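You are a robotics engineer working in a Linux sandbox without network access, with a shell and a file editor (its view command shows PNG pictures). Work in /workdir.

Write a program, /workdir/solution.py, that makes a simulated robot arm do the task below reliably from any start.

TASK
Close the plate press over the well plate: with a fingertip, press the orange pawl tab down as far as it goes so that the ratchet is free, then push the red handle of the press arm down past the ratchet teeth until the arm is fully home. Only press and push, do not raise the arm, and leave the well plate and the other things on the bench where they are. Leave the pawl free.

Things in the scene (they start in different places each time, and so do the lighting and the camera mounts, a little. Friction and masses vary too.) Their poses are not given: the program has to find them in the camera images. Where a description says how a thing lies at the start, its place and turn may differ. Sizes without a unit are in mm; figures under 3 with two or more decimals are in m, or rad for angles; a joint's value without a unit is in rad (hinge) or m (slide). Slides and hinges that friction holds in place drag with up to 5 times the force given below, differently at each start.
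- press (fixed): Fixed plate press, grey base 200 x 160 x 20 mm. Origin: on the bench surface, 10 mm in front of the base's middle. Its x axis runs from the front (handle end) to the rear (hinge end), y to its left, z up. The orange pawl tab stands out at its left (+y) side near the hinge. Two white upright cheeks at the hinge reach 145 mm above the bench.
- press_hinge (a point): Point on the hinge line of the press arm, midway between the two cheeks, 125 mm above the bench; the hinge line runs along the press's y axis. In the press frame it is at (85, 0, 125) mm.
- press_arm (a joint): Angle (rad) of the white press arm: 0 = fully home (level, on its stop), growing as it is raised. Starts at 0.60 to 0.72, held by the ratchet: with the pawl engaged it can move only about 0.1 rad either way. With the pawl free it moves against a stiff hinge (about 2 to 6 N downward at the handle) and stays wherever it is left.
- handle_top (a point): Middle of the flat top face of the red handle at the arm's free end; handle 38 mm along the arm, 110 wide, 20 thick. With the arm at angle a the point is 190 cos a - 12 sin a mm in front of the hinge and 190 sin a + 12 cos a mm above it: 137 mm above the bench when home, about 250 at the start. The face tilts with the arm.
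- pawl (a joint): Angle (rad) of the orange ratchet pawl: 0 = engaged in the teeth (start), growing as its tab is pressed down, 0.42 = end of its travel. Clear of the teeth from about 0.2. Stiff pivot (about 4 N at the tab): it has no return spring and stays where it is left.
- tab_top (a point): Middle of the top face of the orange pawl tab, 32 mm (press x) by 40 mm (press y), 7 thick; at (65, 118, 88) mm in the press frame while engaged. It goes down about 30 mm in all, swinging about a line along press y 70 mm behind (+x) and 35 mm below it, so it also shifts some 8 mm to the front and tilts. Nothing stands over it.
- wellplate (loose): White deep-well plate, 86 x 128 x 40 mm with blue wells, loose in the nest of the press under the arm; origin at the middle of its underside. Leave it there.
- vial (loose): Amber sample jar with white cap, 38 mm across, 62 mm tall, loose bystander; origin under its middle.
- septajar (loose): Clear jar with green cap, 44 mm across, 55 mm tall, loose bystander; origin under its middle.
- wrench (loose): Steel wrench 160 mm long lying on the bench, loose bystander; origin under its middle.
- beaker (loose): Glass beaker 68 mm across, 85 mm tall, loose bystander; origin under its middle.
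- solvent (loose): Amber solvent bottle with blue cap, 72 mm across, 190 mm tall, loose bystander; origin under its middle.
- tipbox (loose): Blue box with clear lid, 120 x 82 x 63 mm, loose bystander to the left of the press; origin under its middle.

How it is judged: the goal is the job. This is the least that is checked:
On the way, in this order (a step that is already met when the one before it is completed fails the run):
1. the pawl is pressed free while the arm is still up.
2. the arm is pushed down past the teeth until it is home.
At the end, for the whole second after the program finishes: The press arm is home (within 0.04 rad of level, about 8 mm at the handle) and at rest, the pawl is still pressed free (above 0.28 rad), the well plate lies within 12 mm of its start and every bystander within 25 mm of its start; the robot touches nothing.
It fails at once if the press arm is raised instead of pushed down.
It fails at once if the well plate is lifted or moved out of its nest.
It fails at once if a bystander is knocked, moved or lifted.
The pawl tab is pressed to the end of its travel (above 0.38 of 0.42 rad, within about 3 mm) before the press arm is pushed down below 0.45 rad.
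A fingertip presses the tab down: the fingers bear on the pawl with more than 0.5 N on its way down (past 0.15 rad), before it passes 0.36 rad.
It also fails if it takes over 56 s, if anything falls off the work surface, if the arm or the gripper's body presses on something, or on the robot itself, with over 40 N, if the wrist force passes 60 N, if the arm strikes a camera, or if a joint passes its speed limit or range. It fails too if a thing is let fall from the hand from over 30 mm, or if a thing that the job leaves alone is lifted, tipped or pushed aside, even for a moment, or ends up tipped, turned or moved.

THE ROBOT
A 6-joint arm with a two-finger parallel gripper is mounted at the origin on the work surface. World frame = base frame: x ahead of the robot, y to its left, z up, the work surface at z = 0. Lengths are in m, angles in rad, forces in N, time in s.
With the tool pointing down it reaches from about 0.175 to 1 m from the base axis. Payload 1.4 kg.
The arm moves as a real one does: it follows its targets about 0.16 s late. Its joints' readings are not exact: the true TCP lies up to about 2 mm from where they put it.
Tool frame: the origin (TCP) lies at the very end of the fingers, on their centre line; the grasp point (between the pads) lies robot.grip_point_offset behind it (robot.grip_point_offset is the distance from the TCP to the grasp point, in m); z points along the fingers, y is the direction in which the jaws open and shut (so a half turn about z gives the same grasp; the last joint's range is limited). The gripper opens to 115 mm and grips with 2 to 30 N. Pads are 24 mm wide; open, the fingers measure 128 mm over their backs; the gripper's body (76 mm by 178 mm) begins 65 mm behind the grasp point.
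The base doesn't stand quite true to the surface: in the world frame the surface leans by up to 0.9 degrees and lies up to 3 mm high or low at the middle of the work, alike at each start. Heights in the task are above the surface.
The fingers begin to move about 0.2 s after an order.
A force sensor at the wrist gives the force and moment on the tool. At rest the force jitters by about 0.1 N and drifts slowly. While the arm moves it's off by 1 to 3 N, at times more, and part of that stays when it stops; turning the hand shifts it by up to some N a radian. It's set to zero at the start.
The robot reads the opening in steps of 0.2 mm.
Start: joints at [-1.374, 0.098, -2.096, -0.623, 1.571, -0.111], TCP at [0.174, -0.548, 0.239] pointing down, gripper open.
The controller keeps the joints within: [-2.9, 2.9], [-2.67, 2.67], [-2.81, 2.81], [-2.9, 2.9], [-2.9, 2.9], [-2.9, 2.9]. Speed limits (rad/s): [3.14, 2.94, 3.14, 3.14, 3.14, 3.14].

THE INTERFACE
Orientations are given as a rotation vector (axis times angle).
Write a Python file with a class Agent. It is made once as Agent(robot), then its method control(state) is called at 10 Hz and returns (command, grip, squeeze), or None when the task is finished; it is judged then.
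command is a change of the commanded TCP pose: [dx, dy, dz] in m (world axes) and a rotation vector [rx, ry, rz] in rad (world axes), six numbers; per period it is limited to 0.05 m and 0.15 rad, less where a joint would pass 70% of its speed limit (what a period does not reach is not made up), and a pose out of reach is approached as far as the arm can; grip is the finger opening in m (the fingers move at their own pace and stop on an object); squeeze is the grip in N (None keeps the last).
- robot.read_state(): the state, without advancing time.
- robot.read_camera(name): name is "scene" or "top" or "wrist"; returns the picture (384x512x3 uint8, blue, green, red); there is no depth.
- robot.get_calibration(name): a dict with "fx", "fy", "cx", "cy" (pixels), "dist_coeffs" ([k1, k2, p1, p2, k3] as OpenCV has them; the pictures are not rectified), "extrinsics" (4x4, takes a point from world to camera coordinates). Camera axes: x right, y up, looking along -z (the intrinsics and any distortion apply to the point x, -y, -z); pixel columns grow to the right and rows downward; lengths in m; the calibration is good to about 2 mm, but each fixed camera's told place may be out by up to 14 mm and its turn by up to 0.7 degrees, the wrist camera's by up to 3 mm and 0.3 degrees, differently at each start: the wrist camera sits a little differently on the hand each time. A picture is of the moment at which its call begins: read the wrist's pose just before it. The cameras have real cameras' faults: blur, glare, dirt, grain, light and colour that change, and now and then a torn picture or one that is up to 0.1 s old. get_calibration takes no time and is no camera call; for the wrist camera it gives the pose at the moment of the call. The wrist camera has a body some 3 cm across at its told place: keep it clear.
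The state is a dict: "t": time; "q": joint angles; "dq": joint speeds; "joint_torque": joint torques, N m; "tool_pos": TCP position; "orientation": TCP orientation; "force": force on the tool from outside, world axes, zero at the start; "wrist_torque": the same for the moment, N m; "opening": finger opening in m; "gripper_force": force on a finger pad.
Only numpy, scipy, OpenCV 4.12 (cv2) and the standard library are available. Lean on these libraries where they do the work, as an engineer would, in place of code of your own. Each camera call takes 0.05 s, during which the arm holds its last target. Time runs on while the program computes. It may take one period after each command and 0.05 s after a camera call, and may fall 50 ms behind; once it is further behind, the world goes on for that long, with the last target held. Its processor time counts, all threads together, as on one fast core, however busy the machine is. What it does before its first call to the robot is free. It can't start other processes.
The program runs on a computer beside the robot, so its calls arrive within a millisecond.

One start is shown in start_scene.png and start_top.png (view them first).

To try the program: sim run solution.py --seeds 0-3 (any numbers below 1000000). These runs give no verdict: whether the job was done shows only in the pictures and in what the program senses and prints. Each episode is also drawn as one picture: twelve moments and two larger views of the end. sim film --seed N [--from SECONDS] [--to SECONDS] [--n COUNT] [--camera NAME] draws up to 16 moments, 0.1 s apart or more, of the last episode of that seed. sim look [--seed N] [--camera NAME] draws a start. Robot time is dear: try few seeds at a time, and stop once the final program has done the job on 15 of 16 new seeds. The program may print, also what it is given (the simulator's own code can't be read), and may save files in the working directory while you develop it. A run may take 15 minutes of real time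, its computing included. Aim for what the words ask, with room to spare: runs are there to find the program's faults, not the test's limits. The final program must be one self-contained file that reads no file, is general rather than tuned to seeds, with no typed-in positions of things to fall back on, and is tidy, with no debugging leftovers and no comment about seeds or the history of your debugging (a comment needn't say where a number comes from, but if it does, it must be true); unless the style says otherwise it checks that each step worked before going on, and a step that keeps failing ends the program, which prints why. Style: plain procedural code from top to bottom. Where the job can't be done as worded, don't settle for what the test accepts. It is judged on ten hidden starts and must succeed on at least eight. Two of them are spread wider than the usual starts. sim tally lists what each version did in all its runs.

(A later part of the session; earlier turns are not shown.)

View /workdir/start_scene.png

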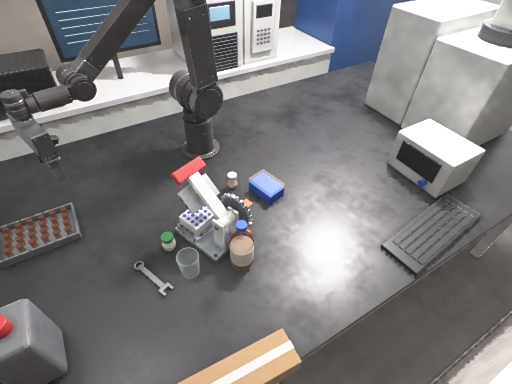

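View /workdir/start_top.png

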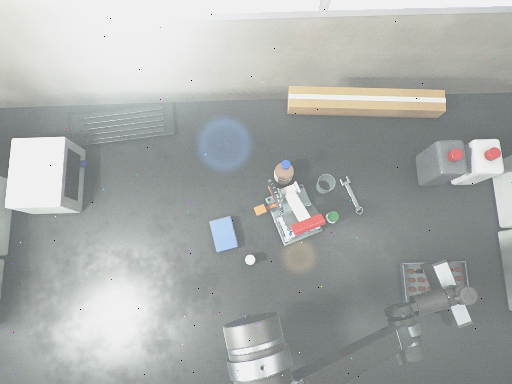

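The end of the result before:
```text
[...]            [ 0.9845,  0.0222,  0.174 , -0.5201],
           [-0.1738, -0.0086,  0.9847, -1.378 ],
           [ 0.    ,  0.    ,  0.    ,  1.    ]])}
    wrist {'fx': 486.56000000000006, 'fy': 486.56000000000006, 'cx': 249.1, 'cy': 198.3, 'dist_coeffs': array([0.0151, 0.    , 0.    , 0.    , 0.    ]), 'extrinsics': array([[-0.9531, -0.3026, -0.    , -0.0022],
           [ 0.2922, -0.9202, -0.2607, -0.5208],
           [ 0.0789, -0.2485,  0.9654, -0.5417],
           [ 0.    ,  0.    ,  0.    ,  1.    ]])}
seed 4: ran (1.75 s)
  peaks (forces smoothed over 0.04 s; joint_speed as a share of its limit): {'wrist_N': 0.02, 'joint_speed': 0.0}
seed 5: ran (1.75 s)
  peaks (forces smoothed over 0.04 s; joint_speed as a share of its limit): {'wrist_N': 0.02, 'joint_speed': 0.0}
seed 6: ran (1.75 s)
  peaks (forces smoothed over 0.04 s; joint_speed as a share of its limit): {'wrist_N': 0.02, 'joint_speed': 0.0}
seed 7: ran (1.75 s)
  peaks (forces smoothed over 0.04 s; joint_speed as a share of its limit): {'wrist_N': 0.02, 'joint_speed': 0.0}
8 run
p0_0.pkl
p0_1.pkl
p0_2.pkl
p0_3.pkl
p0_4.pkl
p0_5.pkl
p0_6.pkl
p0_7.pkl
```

```bash
cd /workdir; cat > v0.py <<'E'
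import pickle,cv2,numpy as np
from scipy.spatial.transform import Rotation as R
np.set_printoptions(precision=4,suppress=True)
D=[pickle.load(open(f'd/p0_{k}.pkl','rb')) for k in range(8)]
for d in D[:3]:
    for n in ('scene','top','wrist'):
        T=np.linalg.inv(d[n][0]['extrinsics']); print(n,T[:3,3])
    Rt=R.from_rotvec(d['st']['orientation']).as_matrix()
    print(Rt, Rt.T@(T[:3,3]-d['st']['tool_pos']), Rt.T@T[:3,:3])
t=[cv2.resize(d['top'][1][0][100:300,130:380],None,fx=2,fy=2,interpolation=cv2.INTER_CUBIC) for d in D]
cv2.imwrite('m.png',np.vstack([np.hstack(t[:4]),np.hstack(t[4:])]))
t=[d['wrist'][1][0] for d in D]
cv2.imwrite('m2.png',np.vstack([np.hstack(t[:4]),np.hstack(t[4:])]))
E
python3 v0.py
```

View /workdir/m.png

View /workdir/m2.png

```text
scene [ 1.1012 -0.4149  0.881 ]
top [ 0.2733 -0.0355  1.4473]
wrist [ 0.1928 -0.6145  0.3872]
[[ 0.303  -0.953  -0.0005]
 [-0.953  -0.303   0.0025]
 [-0.0025 -0.0003 -1.    ]] [ 0.0695  0.0025 -0.1501] [[-0.0004  0.9661  0.2583]
 [ 1.      0.0004 -0.0002]
 [-0.0003  0.2583 -0.9661]]
scene [ 1.0994 -0.4013  0.8792]
top [ 0.2612 -0.0192  1.4482]
wrist [ 0.1928 -0.6145  0.3872]
[[ 0.303  -0.953  -0.0005]
 [-0.953  -0.303   0.0025]
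 [-0.0025 -0.0003 -1.    ]] [ 0.0695  0.0025 -0.1501] [[-0.0004  0.9661  0.2583]
 [ 1.      0.0004 -0.0002]
 [-0.0003  0.2583 -0.9661]]
scene [ 1.0828 -0.414   0.9014]
top [ 0.27   -0.0458  1.4191]
wrist [ 0.1928 -0.6145  0.3872]
[[ 0.303  -0.953  -0.0005]
 [-0.953  -0.303   0.0025]
 [-0.0025 -0.0003 -1.    ]] [ 0.0695  0.0025 -0.1501] [[-0.0004  0.9661  0.2583]
 [ 1.      0.0004 -0.0002]
 [-0.0003  0.2583 -0.9661]]
```

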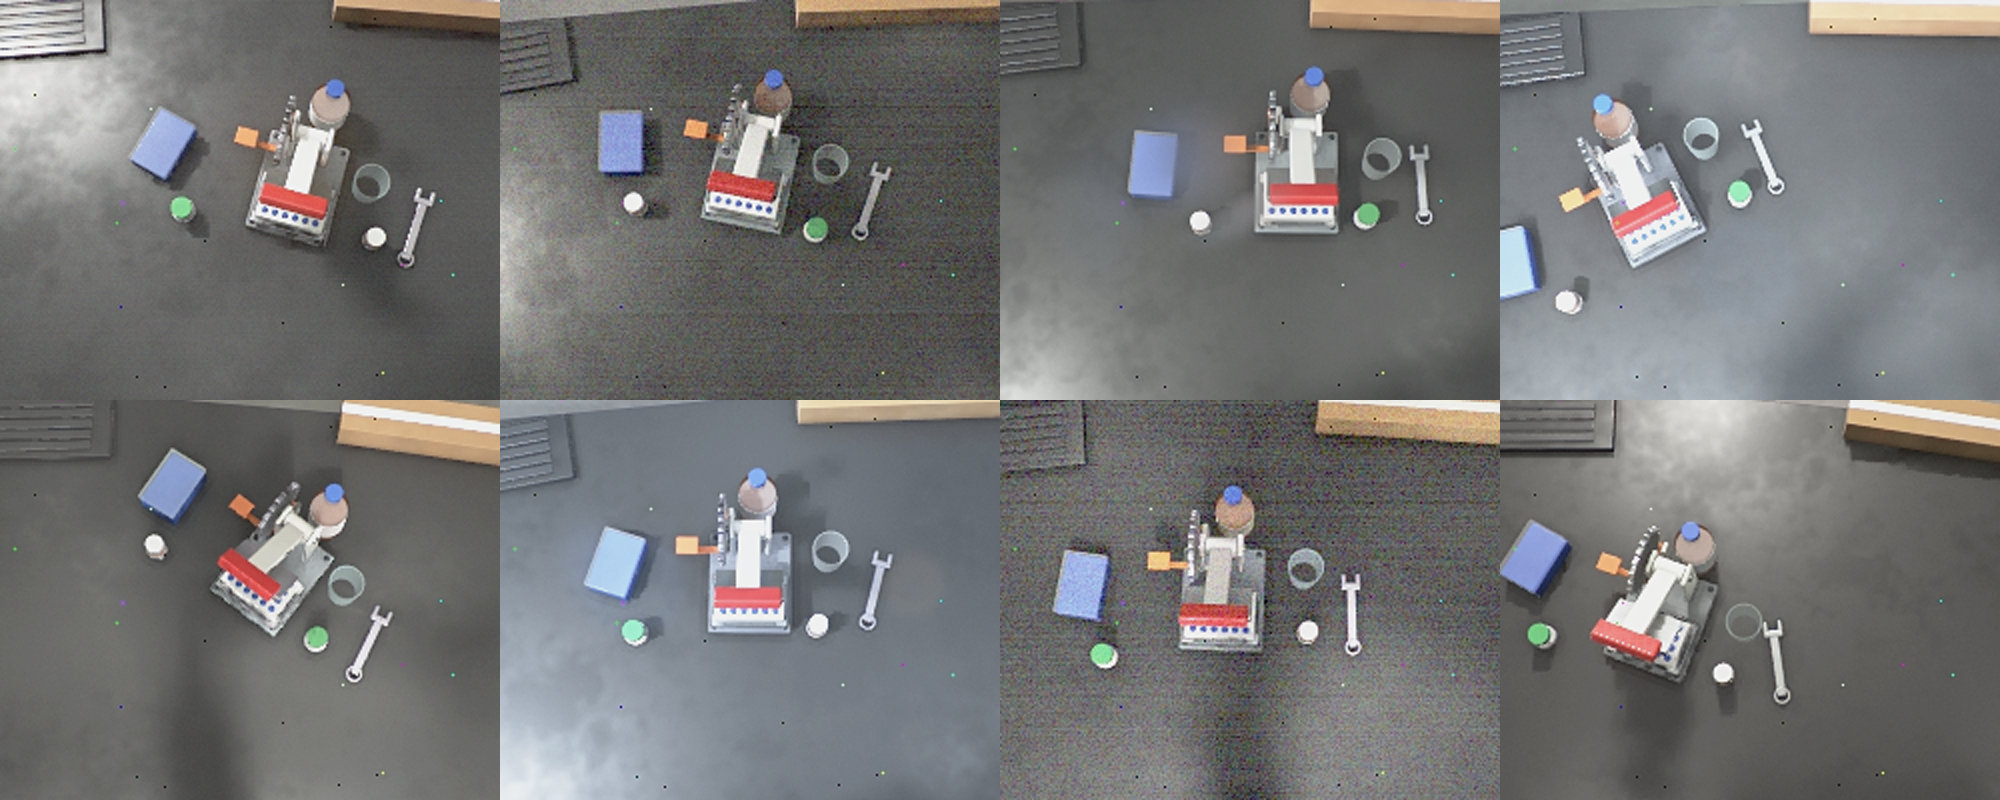

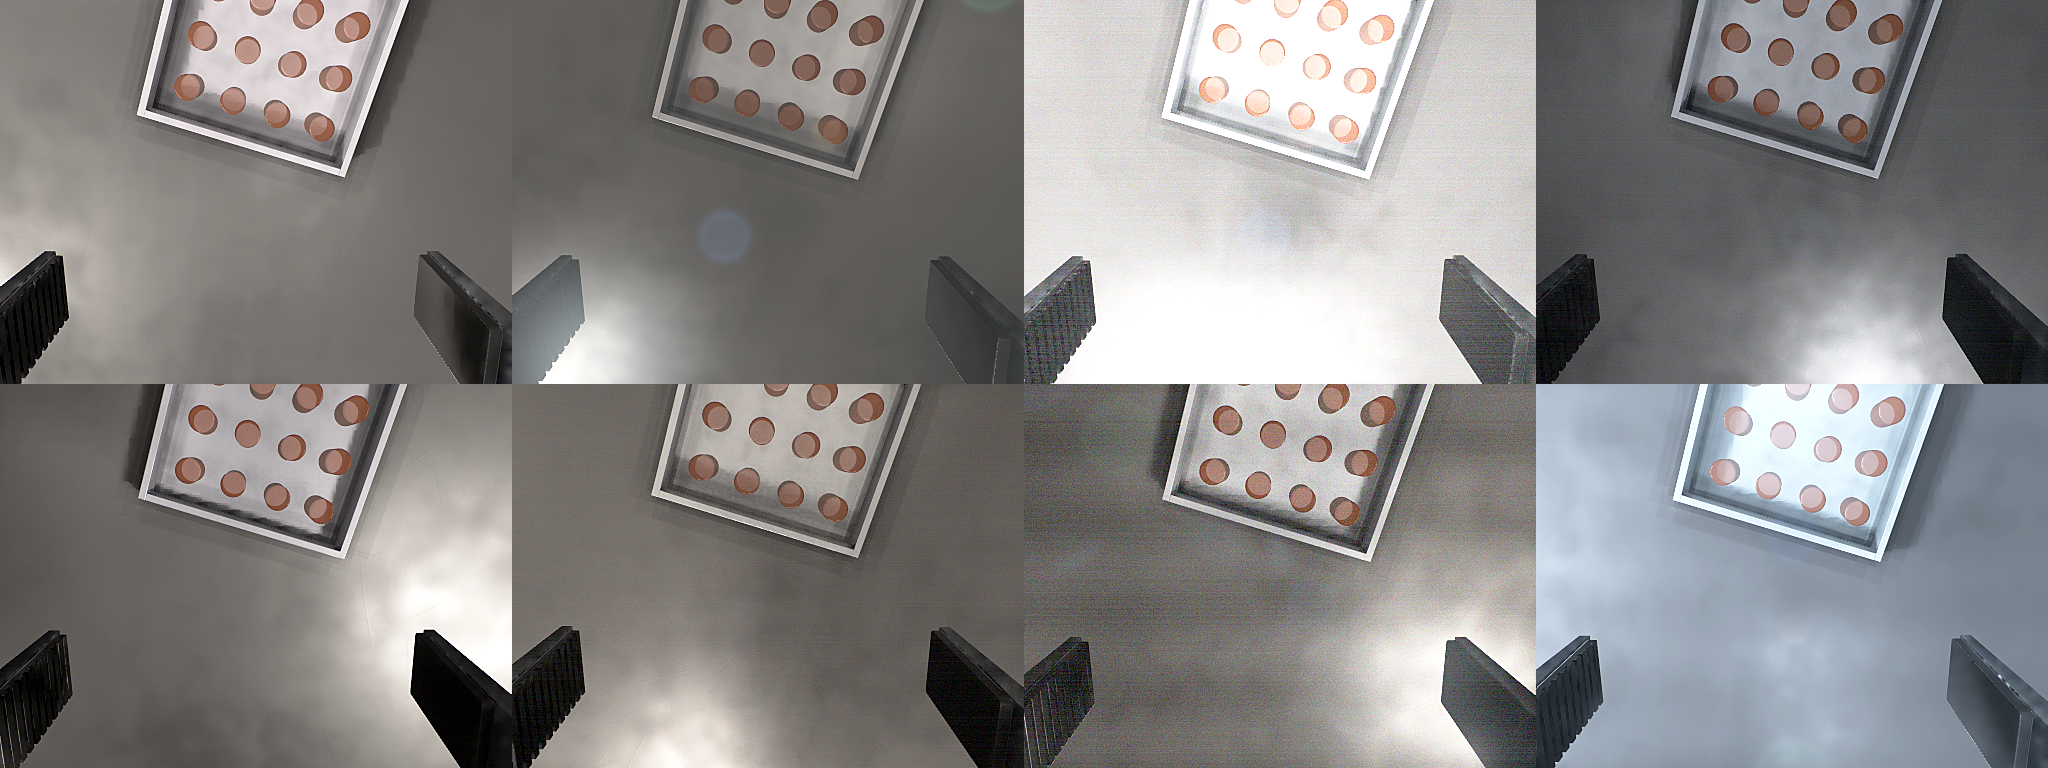

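```bash
cd /workdir; cat > vis.py <<'E'
import cv2, numpy as np
from scipy.spatial.transform import Rotation
HINGE=np.array([.085,0,.125])
def handle_top(a): return HINGE+np.array([-.19*np.cos(a)+.012*np.sin(a),0,.19*np.sin(a)+.012*np.cos(a)])
TAB=np.array([.065,.118,.088])
def K(c): return np.array([[c['fx'],0,c['cx']],[0,c['fy'],c['cy']],[0,0,1.]])
def on_plane(c,px,z):
    n=cv2.undistortPoints(np.asarray(px,float).reshape(-1,1,2),K(c),np.asarray(c['dist_coeffs'])).reshape(-1,2)
    T=np.linalg.inv(c['extrinsics'])
    d=np.c_[n[:,0],-n[:,1],-np.ones(len(n))]@T[:3,:3].T
    return (T[:3,3]+d*((z-T[2,3])/d[:,2:]))[:,:2]
def masks(img):
    b,g,r=cv2.split(cv2.GaussianBlur(img,(0,0),0.8).astype(np.float32))
    ch=r-np.minimum(g,b)
    hue=(g-b)/np.maximum(ch,1)
    st=(ch>40)&(r>g)&(r>b)
    return st&(np.abs(hue)<.17), st&(hue>.17)&(hue<.85)
def blobs(m,c,z):
    n,l=cv2.connectedComponents(m.astype(np.uint8)); out=[]
    for k in range(1,n):
        v,u=np.nonzero(l==k)
        if len(u)<12: continue
        p=on_plane(c,np.c_[u,v],z)
        w,V=np.linalg.eigh(np.cov(p.T))
        out.append((p.mean(0),np.sqrt(12*np.abs(w)),V[:,1]))
    return out
def coarse(img,c):
    red,org=masks(img); h=handle_top(.66); d=(TAB-h)[:2]; res=[]
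    org=cv2.morphologyEx(org.astype(np.uint8),cv2.MORPH_OPEN,np.ones((3,3)))
    T=blobs(org,c,TAB[2])
    for p,s,ax in blobs(red,c,h[2]-.008):
        for q,s2,_ in T:
            e=q-p; yaw=np.arctan2(e[1],e[0])-np.arctan2(d[1],d[0])
            skew=np.arcsin(ax@[np.cos(yaw),np.sin(yaw)])
            cost=((np.linalg.norm(e)-np.linalg.norm(d))/.015)**2+(skew/.12)**2+(((s-[.042,.11])/.015)**2).sum()+(((s2-[.032,.04])/.012)**2).sum()
            Rm=Rotation.from_euler('z',yaw).as_matrix()
            res.append((cost,(p+q)/2-(Rm@(TAB+h)/2)[:2],yaw,s,s2,skew))
    return sorted(res,key=lambda x:x[0])
if __name__=='__main__':
    import pickle
    np.set_printoptions(precision=3,suppress=True)
    for k in range(8):
        d=pickle.load(open(f'd/p0_{k}.pkl','rb'))
        for n in ('top','scene'):
            r=coarse(np.median(d[n][1],0).astype(np.uint8),d[n][0])
            print(k,n,*[np.round(x,3) for x in r[0]],'next',r[1][0].round(1))
E
python3 vis.py
```

```text
0 top 10.03 [ 0.515 -0.103] -0.282 [0.037 0.113] [0.033 0.076] -0.027 next 1279.9
0 scene 8.476 [ 0.515 -0.092] -0.345 [0.064 0.117] [0.04  0.065] -0.142 next 43.2
1 top 0.531 [ 0.573 -0.029] -0.298 [0.037 0.113] [0.038 0.044] -0.012 next 14.2
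1 scene 6.642 [ 0.549 -0.022] -0.372 [0.061 0.117] [0.039 0.06 ] -0.15 next 46.1
2 top 8.931 [ 0.548 -0.127] -0.072 [0.038 0.111] [0.032 0.075] -0.042 next 1184.3
2 scene 10.062 [ 0.522 -0.12 ] -0.226 [0.057 0.118] [0.018 0.021] -0.25 next 11.0
3 top 5.842 [0.507 0.188] 0.417 [0.034 0.111] [0.03  0.067] -0.038 next 54.5
3 scene 46.4 [0.536 0.142] -0.237 [0.043 0.129] [0.022 0.039] -0.762 next 814.2
4 top 2.871 [ 0.56  -0.042] -0.613 [0.037 0.112] [0.032 0.059] -0.052 next 1308.4
4 scene 9.166 [ 0.556 -0.039] -0.662 [0.061 0.115] [0.036 0.07 ] -0.088 next 41.6
5 top 6.1 [ 0.533 -0.033] -0.158 [0.033 0.108] [0.03  0.068] -0.067 next 1590.1
5 scene 3.616 [ 0.534 -0.033] -0.141 [0.058 0.118] [0.02  0.041] -0.125 next 47.7
6 top 7.177 [0.514 0.016] -0.058 [0.036 0.113] [0.035 0.07 ] -0.048 next 66.6
6 scene 3.498 [0.515 0.033] -0.059 [0.056 0.119] [0.029 0.038] -0.154 next 85.2
7 top 2.244 [0.446 0.163] -0.306 [0.038 0.113] [0.034 0.056] -0.068 next 2454.6
7 scene 10.03 [0.443 0.179] -0.323 [0.069 0.124] [0.032 0.058] -0.197 next 58.9
```

```bash
cd /workdir; cat vis.py | sed '/^if __name__/,$d' > probe1.py; cat >> probe1.py <<'E'
import pickle,os
def Rt(yaw): return Rotation.from_euler('z',yaw+np.pi/2)*Rotation.from_euler('x',np.pi)
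def tyaw(st):
    m=Rotation.from_rotvec(st['orientation']).as_matrix(); return np.arctan2(m[1,0],m[0,0])
def move(r,p,turn,T):
    d=np.r_[p-r.read_state()['tool_pos'],0,0,turn]
    s=(1-np.cos(np.linspace(0,np.pi,int(T*10)+1)))/2
    for k in np.diff(s): yield (d*k,.115,20)
    for _ in range(5): yield (np.zeros(6),.115,20)
def run(r):
    c=r.get_calibration('top'); im=np.median([r.read_camera('top') for _ in range(3)],0).astype(np.uint8)
    _,o,yaw,*_=coarse(im,c)[0]
    Rm=Rotation.from_euler('z',yaw).as_matrix(); o=np.r_[o,0]
    st=r.read_state(); out={'o':o,'yaw':yaw,'top':(c,im),'v':[]}
    yield from move(r,st['tool_pos']+[0,0,.14],0,.8)
    yield from move(r,o+Rm@[0,.07,.40],yaw+np.pi/2-tyaw(st),3)
    for k,p in enumerate([None,[.065,.125,.33]]):
        if p: yield from move(r,o+Rm@p,0,.8)
        st=r.read_state(); print(st['t'],Rm.T@(st['tool_pos']-o),st['q'],st['force'],tyaw(st)-yaw)
        out['v'].append((r.get_calibration('wrist'),[r.read_camera('wrist') for _ in range(3)]))
    pickle.dump(out,open(f'd/p1_{o[0]:.3f}_{o[1]:.3f}.pkl','wb'))
class Agent:
    def __init__(s,r): s.g=run(r)
    def control(s,st): return next(s.g,None)
E
sim run probe1.py --seeds 0-3; python3 -c "
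import pickle,glob,cv2,numpy as np
D=[pickle.load(open(f,'rb')) for f in sorted(glob.glob('d/p1*'))]
cv2.imwrite('m.png',np.vstack([np.hstack([d['v'][k][1][0] for d in D]) for k in (0,1)]))"
```

View /workdir/m.png

```text
seed 0: ran (7.85 s)
  peaks (forces smoothed over 0.04 s; joint_speed as a share of its limit): {'wrist_N': 0.81, 'joint_speed': 0.25}
  printed:
    4.95 [-8.31929070e-05  6.92840056e-02  4.00852043e-01] [-0.21945479 -0.11542851 -1.90385788 -0.21785954  1.57080805 -1.71773878] [-1.5598241  -3.25884665 -0.24926687] 1.5703100344250425
    6.4 [0.06500549 0.12492286 0.3303985 ] [-0.114264    0.08892616 -1.86887647 -0.3876354   1.57099494 -1.6126634 ] [-1.4744616  -3.37607175 -0.37436064] 1.5704255599415524
seed 1: ran (7.85 s)
  peaks (forces smoothed over 0.04 s; joint_speed as a share of its limit): {'wrist_N': 0.81, 'joint_speed': 0.39}
  printed:
    4.95 [-0.00043491  0.06923127  0.40102994] [ 0.36382735 -0.15200346 -1.93528203 -0.2130778   1.57080907 -1.49610763] [-1.48572291  1.90758871  0.1885583 ] 1.4467136323100167
    6.4 [0.06503845 0.1249696  0.33041251] [ 0.46123359  0.06700274 -1.89261398 -0.38955466  1.57097175 -1.39896125] [-1.81820076  2.2151676  -0.0049389 ] 1.4469736454905122
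seed 2: ran (7.85 s)
  peaks (forces smoothed over 0.04 s; joint_speed as a share of its limit): {'wrist_N': 0.81, 'joint_speed': 0.26}
  printed:
    4.95 [8.92127422e-05 6.92189546e-02 4.00958973e-01] [-0.04493382 -0.02393659 -1.81858078 -0.22426707  1.57080892 -1.31885913] [-0.49417447  0.5552734   0.00224037] 1.5702938316075115
    6.4 [0.0649286  0.12502649 0.33052764] [ 0.01161302  0.20770853 -1.73137958 -0.36908583  1.57093208 -1.26266088] [-0.56347217  0.11278432 -0.08481398] 1.5706425782784705
seed 3: ran (7.85 s)
  peaks (forces smoothed over 0.04 s; joint_speed as a share of its limit): {'wrist_N': 0.81, 'joint_speed': 0.22}
  printed:
    4.95 [9.40106947e-05 6.92734862e-02 4.00866015e-01] [-0.18849476 -0.16371049 -1.94541343 -0.21121568  1.57080829 -1.47625537] [-1.22617718 -0.24238205 -0.16306087] 1.5702906607737002
    6.4 [0.06494879 0.12496967 0.33052264] [-0.10701572  0.06763071 -1.89171748 -0.38939385  1.57092645 -1.39504451] [-0.46169376 -0.37337719 -0.10229285] 1.5705589992596165
seed 0 drawn, picture: /workdir/pics/film_12_0.png
seed 1 drawn, picture: /workdir/pics/film_12_1.png
seed 2 drawn, picture: /workdir/pics/film_12_2.png
seed 3 drawn, picture: /workdir/pics/film_12_3.png
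4 run
```

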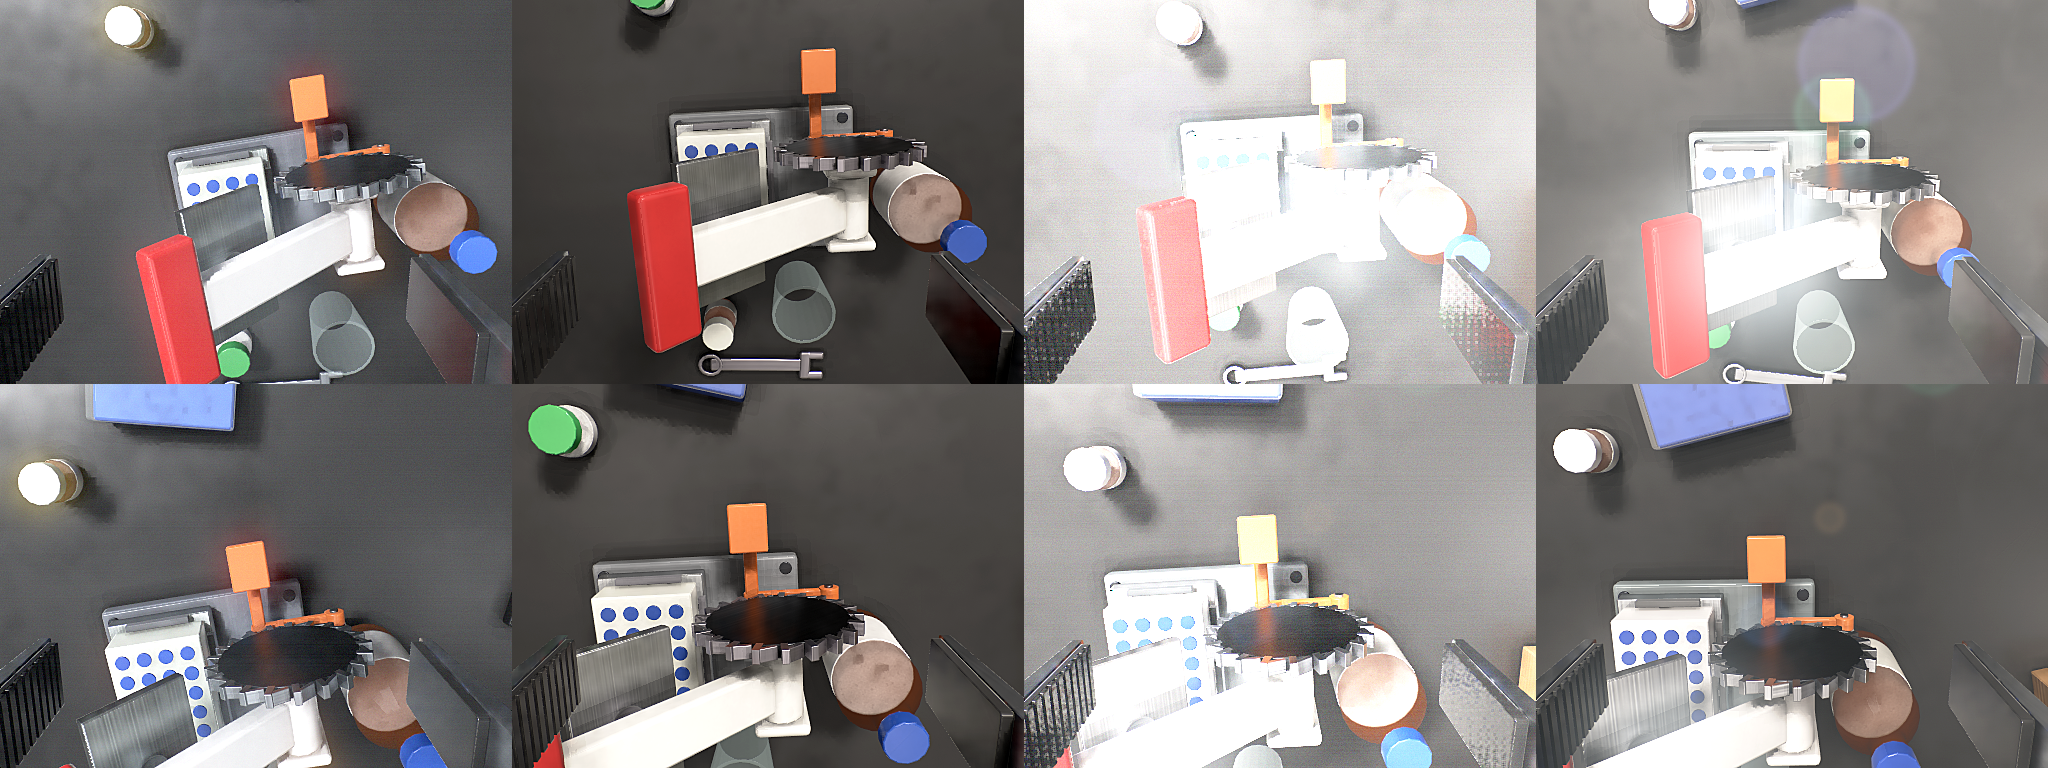

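```bash
cd /workdir; cat > solution.py <<'E'
"""Close the plate press: press the pawl tab to its stop, then push the arm home.

A fixed camera gives the press's rough pose, the wrist camera refines it, and
the shut fingers then follow each lever's arc until they feel its stop.
"""
from collections import namedtuple
from itertools import product

import cv2
import numpy as np
from scipy.optimize import least_squares
from scipy.spatial.transform import Rotation

PERIOD = 0.1
OPEN, SHUT, SQUEEZE = 0.115, 0.0, 20.0
FINGER_THICKNESS = 0.0065
FORCE_LIMIT = 48.0

# A lever of the press, in the press frame. It turns about y through `pivot`;
# `top` leads from there to the middle of its pad's top face at angle 0, and
# `sense` is +1 if a growing angle raises the pad.
Lever = namedtuple("Lever", "name pivot top size sense stop")
ARM = Lever("press arm", np.array([0.085, 0.0, 0.125]), np.array([-0.190, 0.0, 0.012]),
            np.array([0.038, 0.110, 0.020]), +1, 0.0)
PAWL = Lever("pawl", np.array([0.135, 0.118, 0.053]), np.array([-0.070, 0.0, 0.035]),
             np.array([0.032, 0.040, 0.007]), -1, 0.42)
ARM_START, ARM_HIGHEST = 0.66, 0.72

# TCP places in the press frame from which the wrist camera sees handle and tab.
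VIEWPOINTS = [(0.0, 0.05, 0.41), (-0.06, 0.03, 0.40), (0.03, 0.06, 0.38)]
CLEAR_HEIGHT = 0.33

View = namedtuple("View", "image calibration")


class Failure(Exception):
    """A step that cannot be completed."""


# ---- Geometry. The press's pose is the array (x, y, z, yaw, arm angle). ----

def to_world(press, points):
    return Rotation.from_euler("z", press[3]).apply(points) + press[:3]


def on_lever(lever, angle, offset=(0.0, 0.0, 0.0)):
    """Press-frame place of points given from the middle of the pad's top face."""
    return lever.pivot + Rotation.from_euler("y", lever.sense * angle).apply(lever.top + offset)


def intrinsics(calibration):
    c = calibration
    matrix = np.array([[c["fx"], 0, c["cx"]], [0, c["fy"], c["cy"]], [0, 0, 1.0]])
    return matrix, np.asarray(c["dist_coeffs"], float)


def project(calibration, points):
    extrinsics = np.asarray(calibration["extrinsics"])
    local = (points @ extrinsics[:3, :3].T + extrinsics[:3, 3]) * [1, -1, -1]
    return cv2.projectPoints(local, np.zeros(3), np.zeros(3), *intrinsics(calibration))[0][:, 0]


def back_project(calibration, pixels, height):
    """World (x, y) where the pixels' rays meet the level plane at `height`."""
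    flat = cv2.undistortPoints(pixels.astype(float)[:, None], *intrinsics(calibration))[:, 0]
    pose = np.linalg.inv(calibration["extrinsics"])
    rays = np.c_[flat[:, 0], -flat[:, 1], -np.ones(len(flat))] @ pose[:3, :3].T
    return pose[:2, 3] + rays[:, :2] * (height - pose[2, 3]) / rays[:, 2:]


# ---- Vision ----

def take_view(robot, camera):
    """The median of three pictures, which drops grain and a torn picture."""
    calibration = robot.get_calibration(camera)
    pictures = [robot.read_camera(camera) for _ in range(3)]
    image = np.median(pictures, axis=0).astype(np.float32)
    return View(cv2.GaussianBlur(image, (0, 0), 0.8), calibration)


def find_patches(view, hues, height):
    """(middle, sides, long axis) of each patch whose hue lies in `hues`.

    Hue 0 is red and 1 is yellow. Several colour strengths are tried, as glare
    pales the parts and bloom tints what is around them.
    """
    blue, green, red = cv2.split(view.image)
    chroma = red - np.minimum(green, blue)
    hue = (green - blue) / np.maximum(chroma, 1.0)
    patches = []
    for strength, width in product((20, 40, 70), (3, 5)):
        mask = ((chroma > strength) & (hue > hues[0]) & (hue < hues[1])).astype(np.uint8)
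        mask = cv2.morphologyEx(mask, cv2.MORPH_OPEN, np.ones((width, width), np.uint8))
        for contour in cv2.findContours(mask, cv2.RETR_EXTERNAL, cv2.CHAIN_APPROX_NONE)[0]:
            if cv2.contourArea(contour) < 12:
                continue
            outline = back_project(view.calibration, contour[:, 0], height)
            middle, sides, degrees = cv2.minAreaRect(outline.astype(np.float32))
            turn = np.radians(degrees + (90 if sides[1] > sides[0] else 0))
            patches.append((np.array(middle), np.sort(sides), turn))
    return patches


def find_handles(view):
    """(misfit, middle, long axis) of the red patches of about the handle's size."""
    handles = []
    for middle, sides, axis in find_patches(view, (-0.35, 0.17), on_lever(ARM, ARM_START)[2] - 0.008):
        misfit = np.sum(((sides - [0.042, ARM.size[1]]) / 0.015) ** 2)
        if misfit < 9:
            handles.append((misfit, middle, axis))
    return handles


def pose_from_handle(middle, yaw):
    press = np.array([0.0, 0.0, 0.0, yaw, ARM_START])
    press[:2] = middle - to_world(press, on_lever(ARM, ARM_START, (0, 0, -ARM.size[2] / 2)))[:2]
    return press


def wrap_half_turn(angle):
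    return (angle + np.pi / 2) % np.pi - np.pi / 2


def rough_pose(view):
    """Pose from the red and orange patches that lie as handle and tab do, or None."""
    tab = on_lever(PAWL, 0.0)
    span = (tab - on_lever(ARM, ARM_START, (0, 0, -ARM.size[2] / 2)))[:2]
    best, least = None, 20.0
    tabs = find_patches(view, (0.17, 1.05), tab[2])
    for (misfit, middle, axis), (tab_middle, tab_sides, _) in product(find_handles(view), tabs):
        seen = tab_middle - middle
        yaw = np.arctan2(seen[1], seen[0]) - np.arctan2(span[1], span[0])
        misfit += (((np.linalg.norm(seen) - np.linalg.norm(span)) / 0.015) ** 2
                   + (wrap_half_turn(axis - np.pi / 2 - yaw) / 0.12) ** 2
                   + np.sum(((tab_sides - PAWL.size[:2]) / 0.012) ** 2))
        if misfit < least:
            best, least = pose_from_handle(middle, (yaw + np.pi) % (2 * np.pi) - np.pi), misfit
    return best


def recentre(view, press):
    """The pose moved onto the handle as the wrist camera sees it, if it does."""
    best, least = press, 16.0
    for misfit, middle, axis in find_handles(view):
        turn = wrap_half_turn(axis - np.pi / 2 - press[3])
        moved = pose_from_handle(middle, press[3] + turn / 2)
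        misfit += (turn / 0.15) ** 2 + (np.linalg.norm(moved[:2] - press[:2]) / 0.04) ** 2
        if misfit < least:
            best, least = moved, misfit
    return best


def pad_corners(view, press, lever):
    """Pixels of the eight corners of a lever's pad, with the pawl engaged."""
    offsets = np.array(list(product((-0.5, 0.5), (-0.5, 0.5), (-1, 0)))) * lever.size
    angle = press[4] if lever is ARM else 0.0
    return project(view.calibration, to_world(press, on_lever(lever, angle, offsets)))


def match_outline(view, press, lever, reach):
    """Search `reach` pixels across the pad's outline for its warm-coloured edge.

    Returns the function that gives a pose's pixel distances from the edges
    found, and the number of places searched.
    """
    corners = pad_corners(view, press, lever)
    hull = cv2.convexHull(corners.astype(np.float32), returnPoints=False)[:, 0]
    mixes, normals = [], []
    for i, j in zip(hull, np.roll(hull, -1)):
        side = corners[j] - corners[i]
        length = np.linalg.norm(side)
        for share in np.arange(5, length - 5, 3 if lever is PAWL else 6) / length:
            mixes.append((1 - share) * np.eye(8)[i] + share * np.eye(8)[j])
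            normals.append([side[1] / length, -side[0] / length])
    mixes, normals = np.reshape(mixes, (-1, 8)), np.reshape(normals, (-1, 2))

    steps = np.arange(-reach - 1.5, reach + 1.6, 0.5)
    lines = ((mixes @ corners)[:, None] + steps[:, None] * normals[:, None]).astype(np.float32)
    warmth = view.image[..., 2] - view.image[..., 0]
    profiles = cv2.remap(warmth, lines, None, cv2.INTER_LINEAR, borderMode=cv2.BORDER_REPLICATE)
    drops = profiles[:, :-6] - profiles[:, 6:]
    edges = lines[np.arange(len(lines)), drops.argmax(axis=1) + 3]
    found = drops.max(axis=1) > max(8.0, 0.3 * np.percentile(drops.max(axis=1), 75))

    def distances(pose):
        return np.sum((mixes @ pad_corners(view, pose, lever) - edges) * normals, axis=1)[found]

    return distances, len(mixes)


def fit_pose(views, press):
    """Fit both pads' outlines in all views; also gives the share of each that matches."""
    for reach in (16, 10, 5, 3):
        matches = {lever.name: [match_outline(view, press, lever, reach) for view in views]
                   for lever in (ARM, PAWL)}

        def residuals(pose):
            parts = [distances(pose) for pad in matches.values() for distances, _ in pad]
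            return np.concatenate(parts)

        press = least_squares(residuals, press, loss="cauchy", f_scale=reach / 3, max_nfev=12,
                              x_scale=[1, 1, 1, 8, 5],
                              ).x
    shares = [sum(np.sum(np.abs(distances(press)) < 2.0) for distances, _ in pad)
              / sum(count for _, count in pad) for pad in matches.values()]
    return press, shares


# ---- Motion. These generators yield one (command, grip, squeeze) per period. ----

def command(grip, shift=(0.0, 0.0, 0.0), turn=(0.0, 0.0, 0.0)):
    return np.r_[shift, turn], grip, SQUEEZE


def hold(grip, periods):
    for _ in range(periods):
        yield command(grip)


def hand_turn(state, yaw):
    """Turn that points the hand down, with the wrist camera to the press's left."""
    hand = Rotation.from_rotvec(state["orientation"])
    x_axis = hand.apply([1, 0, 0])
    heading = np.arctan2(x_axis[1], x_axis[0])
    tilt = (Rotation.from_euler("xz", [np.pi, heading]) * hand.inv()).as_rotvec()
    # The heading is the base joint less the last joint, which must not wrap round.
    unwrapped = state["q"][0] - state["q"][5]
    heading += 2 * np.pi * np.round((unwrapped - heading) / (2 * np.pi))
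    return tilt + [0, 0, yaw + np.pi / 2 - heading]


def glide(robot, grip, shift, turn=np.zeros(3), speed=0.25, guarded=True):
    """Smooth straight move that ends at rest; it stops if the hand meets something."""
    seconds = max(0.5, np.linalg.norm(shift) / speed, np.linalg.norm(turn) / 0.85)
    progress = (1 - np.cos(np.linspace(0, np.pi, int(np.ceil(seconds / PERIOD)) + 1))) / 2
    bias = robot.read_state()["force"]
    for share in np.diff(progress):
        if guarded and np.linalg.norm(robot.read_state()["force"] - bias) > 15:
            raise Failure("the hand met something on a free move")
        yield command(grip, share * shift, share * turn)
    yield from hold(grip, 4)


def move_to(robot, grip, press, place, speed=0.25):
    """Bring the TCP to a place in the press frame and check that it arrives."""
    target = to_world(press, place)
    for _ in range(3):
        state = robot.read_state()
        yield from glide(robot, grip, target - state["tool_pos"], hand_turn(state, press[3]), speed)
        state = robot.read_state()
        if (np.linalg.norm(target - state["tool_pos"]) < 0.003
                and np.linalg.norm(hand_turn(state, press[3])) < 0.02):
            return
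    raise Failure(f"the hand cannot reach {np.round(target, 3)}")


def rise_to(robot, grip, height):
    lift = height - robot.read_state()["tool_pos"][2]
    yield from glide(robot, grip, np.array([0, 0, lift]), speed=0.18, guarded=False)


# ---- The steps of the job ----

def find_press(robot):
    for camera in ("top", "scene") * 3:
        press = rough_pose(take_view(robot, camera))
        if press is not None:
            return press
        yield from hold(OPEN, 3)
    raise Failure("neither fixed camera shows the red handle and the orange tab")


def survey_press(robot, press):
    views = []
    for place in VIEWPOINTS:
        yield from move_to(robot, OPEN, press, place)
        views.append(take_view(robot, "wrist"))
        if len(views) == 1:
            press = recentre(views[0], press)
            continue
        fitted, (handle_share, tab_share) = fit_pose(views, press)
        print("DBG fit", robot.read_state()["t"], fitted.round(4), handle_share, tab_share)
        if handle_share > 0.5 and tab_share > 0.4:
            return fitted
    raise Failure("the wrist camera's pictures do not match the press")


def fingertip(press, lever, angle):
    """Press-frame TCP place that puts the fingers' leading edge on the pad's middle."""
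    edge = -lever.sense * FINGER_THICKNESS
    return on_lever(lever, angle, (edge / 2, 0, 0)) - [edge, 0, 0]


def push_to_stop(robot, press, lever, start, speed):
    radius = np.linalg.norm(lever.top)
    down = -lever.sense
    angle = start
    bias = robot.read_state()["force"]
    drags = []
    while True:
        state = robot.read_state()
        force = state["force"] - bias
        arc = to_world(press, fingertip(press, lever, angle + down * 1e-3)) - to_world(press, fingertip(press, lever, angle))
        arc /= np.linalg.norm(arc)
        load = -force @ arc
        left = (lever.stop - angle) * down * radius
        gap = state["tool_pos"][2] - to_world(press, fingertip(press, lever, lever.stop))[2]
        print("DBG", lever.name, f"t={state['t']:.2f} ang={angle:.3f} left={left*1e3:.1f} gap={gap*1e3:.1f} load={load:.1f}", Rotation.from_euler("z", -press[3]).apply(force).round(1))
        if left > 0.008:
            drags.append(load)
        elif load > np.median(drags[-5:]) + 10:
            break
        if np.linalg.norm(force) > FORCE_LIMIT or left < -0.015:
            break
        step = np.clip((left - 0.004) * 2, 0.004, speed) * PERIOD / radius
        before = fingertip(press, lever, angle)
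        angle += down * step
        yield command(SHUT, to_world(press, fingertip(press, lever, angle)) - to_world(press, before))
    for _ in range(4):
        yield command(SHUT)
        state = robot.read_state()
        print("DBG hold", (state["force"] - bias).round(1), state["tool_pos"][2].round(4))


def close_press(robot):
    press = yield from find_press(robot)
    print("DBG rough", press.round(4))
    yield from rise_to(robot, OPEN, CLEAR_HEIGHT + 0.03)
    press = yield from survey_press(robot, press)

    start = -0.15
    place = fingertip(press, PAWL, start)
    yield from move_to(robot, SHUT, press, (place[0], place[1], CLEAR_HEIGHT))
    yield from move_to(robot, SHUT, press, place, 0.15)
    yield from push_to_stop(robot, press, PAWL, start, 0.015)
    yield from rise_to(robot, SHUT, CLEAR_HEIGHT)

    start = press[4] + 0.10
    place = fingertip(press, ARM, start)
    yield from move_to(robot, SHUT, press, (place[0], place[1], CLEAR_HEIGHT))
    yield from move_to(robot, SHUT, press, place, 0.15)
    yield from push_to_stop(robot, press, ARM, start, 0.03)
    yield from rise_to(robot, SHUT, CLEAR_HEIGHT)


class Agent:
    def __init__(self, robot):
        self.steps = close_press(robot)

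    def control(self, state):
        try:
            return next(self.steps, None)
        except Failure as failure:
            print(f"Stopped: {failure}")
            return None
E
cat > off.py <<'E'
import pickle,glob,time,cv2,numpy as np
import solution as S
np.set_printoptions(precision=4,suppress=True)
def V(c,ims): return S.View(cv2.GaussianBlur(np.median(ims,axis=0).astype(np.float32),(0,0),.8),c)
def draw(v,p):
    im=cv2.resize(v.image.astype(np.uint8),None,fx=2,fy=2)
    for L in (S.ARM,S.PAWL):
        c=S.pad_corners(v,p,L)*2+.5
        cv2.polylines(im,[cv2.convexHull(np.round(c).astype(np.int32))],True,(0,255,0),1)
    return im
if __name__=='__main__':
  for k in range(8):
    d=pickle.load(open(f'd/p0_{k}.pkl','rb'))
    t=time.time()
    print(k,[S.rough_pose(V(*d[n])) for n in ('top','scene')],time.time()-t)
  o=[]
  for f in sorted(glob.glob('d/p1*')):
    d=pickle.load(open(f,'rb'))
    p=S.rough_pose(V(d['top'][0],[d['top'][1]])); v=V(*d['v'][0])
    p1=S.recentre(v,p); t=time.time(); p2,sh=S.fit_pose([v],p1); print(p,p1,p2,sh,time.time()-t)
    o.append(draw(v,p2)[60:,200:800])
  cv2.imwrite('m.png',np.hstack(o))
E
python3 off.py
```

View /workdir/m.png

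```text
0 [array([ 0.5272, -0.0987,  0.    , -0.2148,  0.66  ]), array([ 0.5199, -0.0932,  0.    , -0.3093,  0.66  ])] 0.05379438400268555
1 [array([ 0.5794, -0.03  ,  0.    , -0.2775,  0.66  ]), array([ 0.5527, -0.0227,  0.    , -0.338 ,  0.66  ])] 0.04387617111206055
2 [array([ 0.5555, -0.1207,  0.    , -0.0248,  0.66  ]), array([ 0.5239, -0.1159,  0.    , -0.1184,  0.66  ])] 0.040129899978637695
3 [array([0.5123, 0.1957, 0.    , 0.4575, 0.66  ]), None] 0.0353395938873291
4 [array([ 0.5695, -0.0427,  0.    , -0.574 ,  0.66  ]), array([ 0.5599, -0.0386,  0.    , -0.5905,  0.66  ])] 0.03481483459472656
5 [array([ 0.5414, -0.0295,  0.    , -0.1113,  0.66  ]), array([ 0.5389, -0.0311,  0.    , -0.1064,  0.66  ])] 0.038570404052734375
6 [array([0.5232, 0.023 , 0.    , 0.0055, 0.66  ]), array([ 0.5159,  0.0324,  0.    , -0.0365,  0.66  ])] 0.04221749305725098
7 [array([ 0.4513,  0.1623,  0.    , -0.2673,  0.66  ]), array([ 0.441 ,  0.1777,  0.    , -0.2997,  0.66  ])] 0.035182952880859375
[0.5123 0.1957 0.     0.4575 0.66  ] [0.5188 0.1727 0.     0.4562 0.66  ] [ 0.5228  0.1729 -0.0009  0.5005  0.611 ] [np.float64(0.5483870967741935), np.float64(0.9512195121951219)] 0.03315329551696777
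[ 0.5272 -0.0987  0.     -0.2147  0.66  ] [ 0.5189 -0.0947  0.     -0.2227  0.66  ] [ 0.5199 -0.0916 -0.0037 -0.1946  0.6478] [np.float64(0.6212121212121212), np.float64(1.0)] 0.029157638549804688
[ 0.5555 -0.1207  0.     -0.0248  0.66  ] [ 0.5462 -0.1267  0.     -0.0171  0.66  ] [ 0.5483 -0.1246 -0.0032  0.0228  0.624 ] [np.float64(0.6923076923076923), np.float64(0.9047619047619048)] 0.026639938354492188
[ 0.5795 -0.0298  0.     -0.2789  0.66  ] [ 0.5601 -0.0402  0.     -0.2814  0.66  ] [ 0.5627 -0.0388 -0.004  -0.2397  0.6226] [np.float64(0.59375), np.float64(1.0)] 0.025888442993164062
```

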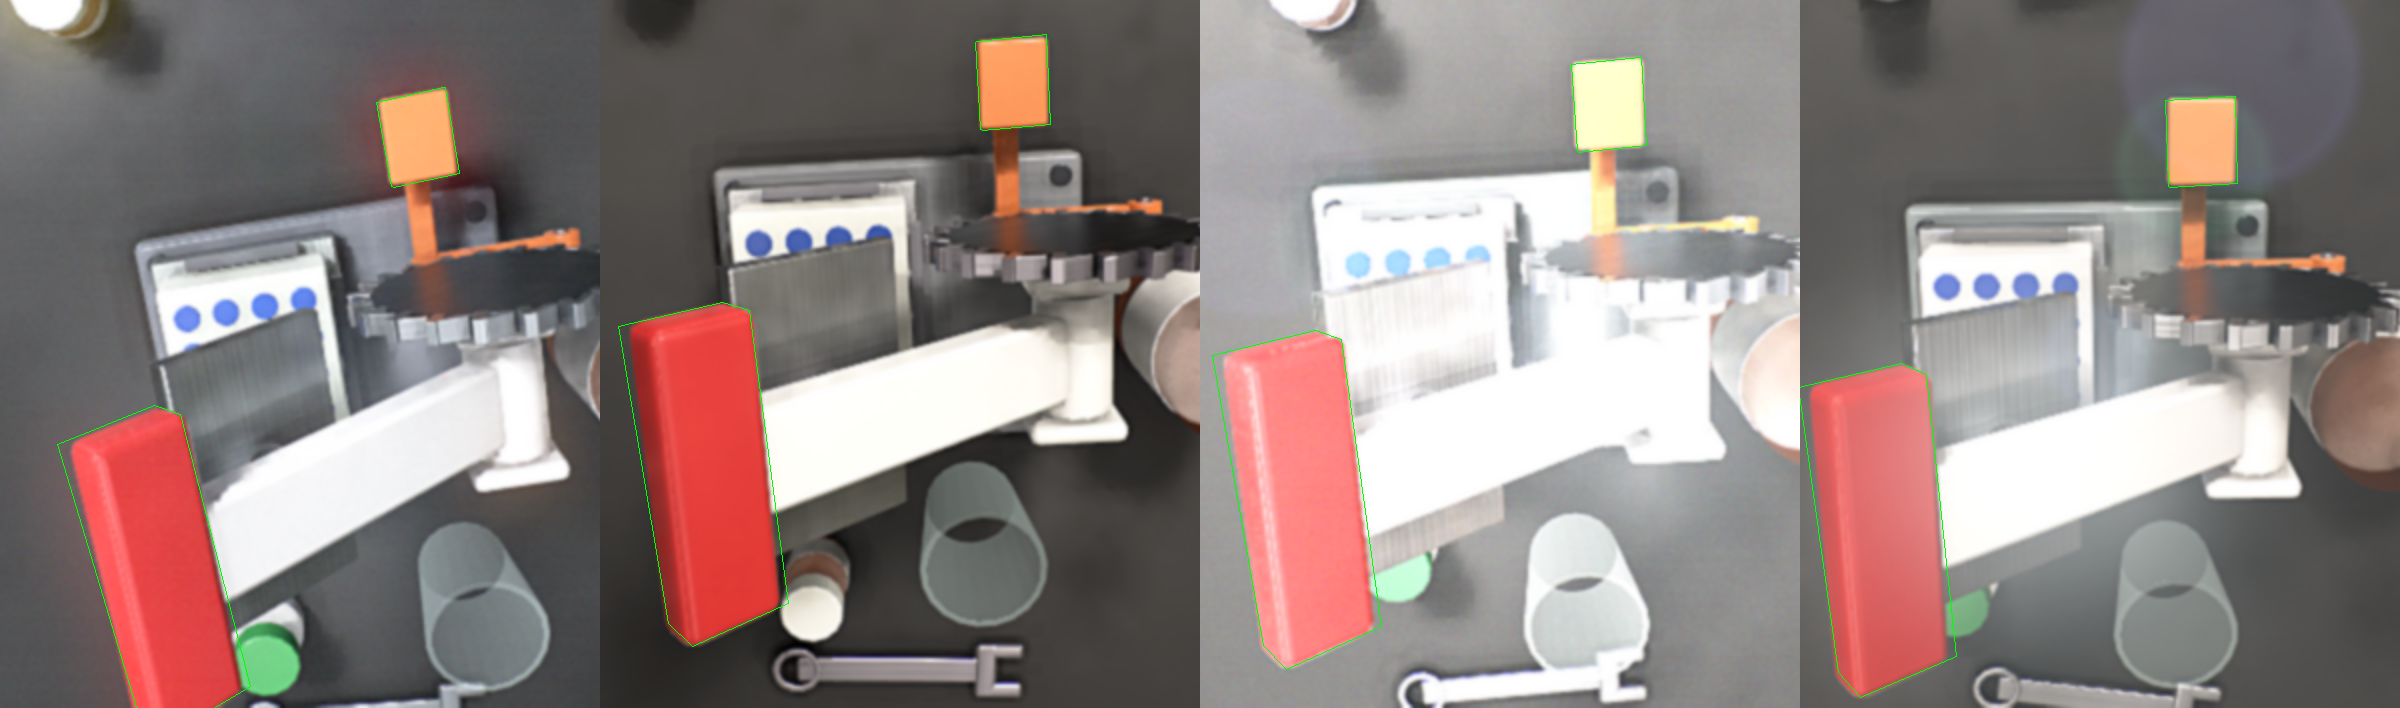

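```bash
cd /workdir; python3 - <<'E'
s=open('solution.py').read()
s=s.replace('''"name pivot top size sense stop"''','''"name pivot top size rounding sense stop"''')
s=s.replace("0.110, 0.020]), +1","0.110, 0.020]), 0.004, +1").replace("0.040, 0.007]), -1","0.040, 0.007]), 0.002, -1")
a=s.index("def pad_corners"); b=s.index("def match_outline")
s=s[:a]+'''def pad_corners(view, press, lever):
    """Pixel middles and radii of a pad's eight rounded corners, with the pawl engaged."""
    offsets = np.array(list(product((-1, 1), repeat=3))) * (lever.size / 2 - lever.rounding)
    angle = press[4] if lever is ARM else 0.0
    points = to_world(press, on_lever(lever, angle, offsets - [0, 0, lever.size[2] / 2]))
    depths = -np.c_[points, np.ones(8)] @ view.calibration["extrinsics"][2]
    return project(view.calibration, points), lever.rounding * view.calibration["fx"] / depths


'''+s[b:]
s=s.replace("    corners = pad_corners(view, press, lever)\n","    corners, radii = pad_corners(view, press, lever)\n")
s=s.replace('''    lines = ((mixes @ corners)[:, None] + steps[:, None] * normals[:, None]).astype(np.float32)
''','''    outline = mixes @ corners + (mixes @ radii)[:, None] * normals
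    lines = (outline[:, None] + steps[:, None] * normals[:, None]).astype(np.float32)
''')
s=s.replace('''        return np.sum((mixes @ pad_corners(view, pose, lever) - edges) * normals, axis=1)[found]
''','''        corners, radii = pad_corners(view, pose, lever)
        return (np.sum((mixes @ corners - edges) * normals, axis=1) + mixes @ radii)[found]
''')
s=s.replace("np.arange(5, length - 5,","np.arange(3, length - 3,")
open('solution.py','w').write(s)
E
sed -i 's/S.pad_corners(v,p,L)\*2/S.pad_corners(v,p,L)[0]*2/' off.py
python3 - <<'E'
from off import *
for r in (.003,.004,.005,.006,.007):
  S.ARM=S.ARM._replace(rounding=r); print(r)
  for f in sorted(glob.glob('d/p1*')):
    d=pickle.load(open(f,'rb'))
    p=S.rough_pose(V(d['top'][0],[d['top'][1]])); v=V(*d['v'][0])
    p2,sh=S.fit_pose([v],S.recentre(v,p)); print(p2,np.array(sh),[np.median(np.abs(S.match_outline(v,p2,L,3)[0](p2))).round(2) for L in (S.ARM,S.PAWL)])
E
```

```text
0.003
[ 0.5203  0.1729 -0.      0.4821  0.6466] [0.7213 0.95  ] [np.float64(1.0), np.float64(0.5)]
[ 0.5179 -0.09   -0.0019 -0.213   0.6806] [0.9062 1.    ] [np.float64(0.75), np.float64(0.5)]
[ 0.5463 -0.1235 -0.002   0.0056  0.6566] [0.9194 0.9024] [np.float64(0.5), np.float64(0.5)]
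[ 0.5608 -0.037  -0.0028 -0.2597  0.6578] [0.8226 1.    ] [np.float64(0.75), np.float64(0.0)]
0.004
[0.5192 0.173  0.0006 0.4744 0.6604] [0.8276 0.95  ] [np.float64(1.0), np.float64(0.0)]
[ 0.5172 -0.0895 -0.0014 -0.2186  0.6911] [1. 1.] [np.float64(0.5), np.float64(0.5)]
[ 0.5453 -0.1228 -0.0013 -0.0012  0.6712] [1.     0.9024] [np.float64(0.5), np.float64(0.5)]
[ 0.5601 -0.0362 -0.0023 -0.2665  0.6698] [0.9661 1.    ] [np.float64(0.5), np.float64(0.0)]
0.005
[0.5181 0.173  0.0009 0.467  0.6729] [0.9123 0.95  ] [np.float64(0.5), np.float64(0.0)]
[ 0.5166 -0.0889 -0.0005 -0.2243  0.7019] [1. 1.] [np.float64(0.5), np.float64(0.0)]
[ 0.5446 -0.1222 -0.0004 -0.0068  0.6837] [1.     0.9024] [np.float64(0.5), np.float64(0.5)]
[ 0.5592 -0.0353 -0.0018 -0.2754  0.6853] [1. 1.] [np.float64(0.5), np.float64(0.0)]
0.006
[0.5172 0.1733 0.0016 0.4613 0.6841] [0.9286 0.95  ] [np.float64(0.25), np.float64(0.0)]
[ 0.516  -0.0883  0.0004 -0.2298  0.7122] [1. 1.] [np.float64(0.0), np.float64(0.0)]
[ 0.544  -0.1216  0.0006 -0.0111  0.6935] [1.     0.9024] [np.float64(0.0), np.float64(0.5)]
[ 0.5586 -0.0346 -0.001  -0.2808  0.6966] [1. 1.] [np.float64(0.0), np.float64(0.0)]
0.007
[0.5161 0.1735 0.0029 0.455  0.6979] [0.9231 0.95  ] [np.float64(0.0), np.float64(0.0)]
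[ 0.5154 -0.0877  0.0015 -0.2347  0.7219] [1. 1.] [np.float64(0.5), np.float64(0.0)]
[ 0.5432 -0.1211  0.0016 -0.0168  0.7047] [1.     0.9048] [np.float64(0.5), np.float64(0.5)]
[ 0.5581 -0.034  -0.0003 -0.2855  0.7056] [1. 1.] [np.float64(0.0), np.float64(0.5)]
```

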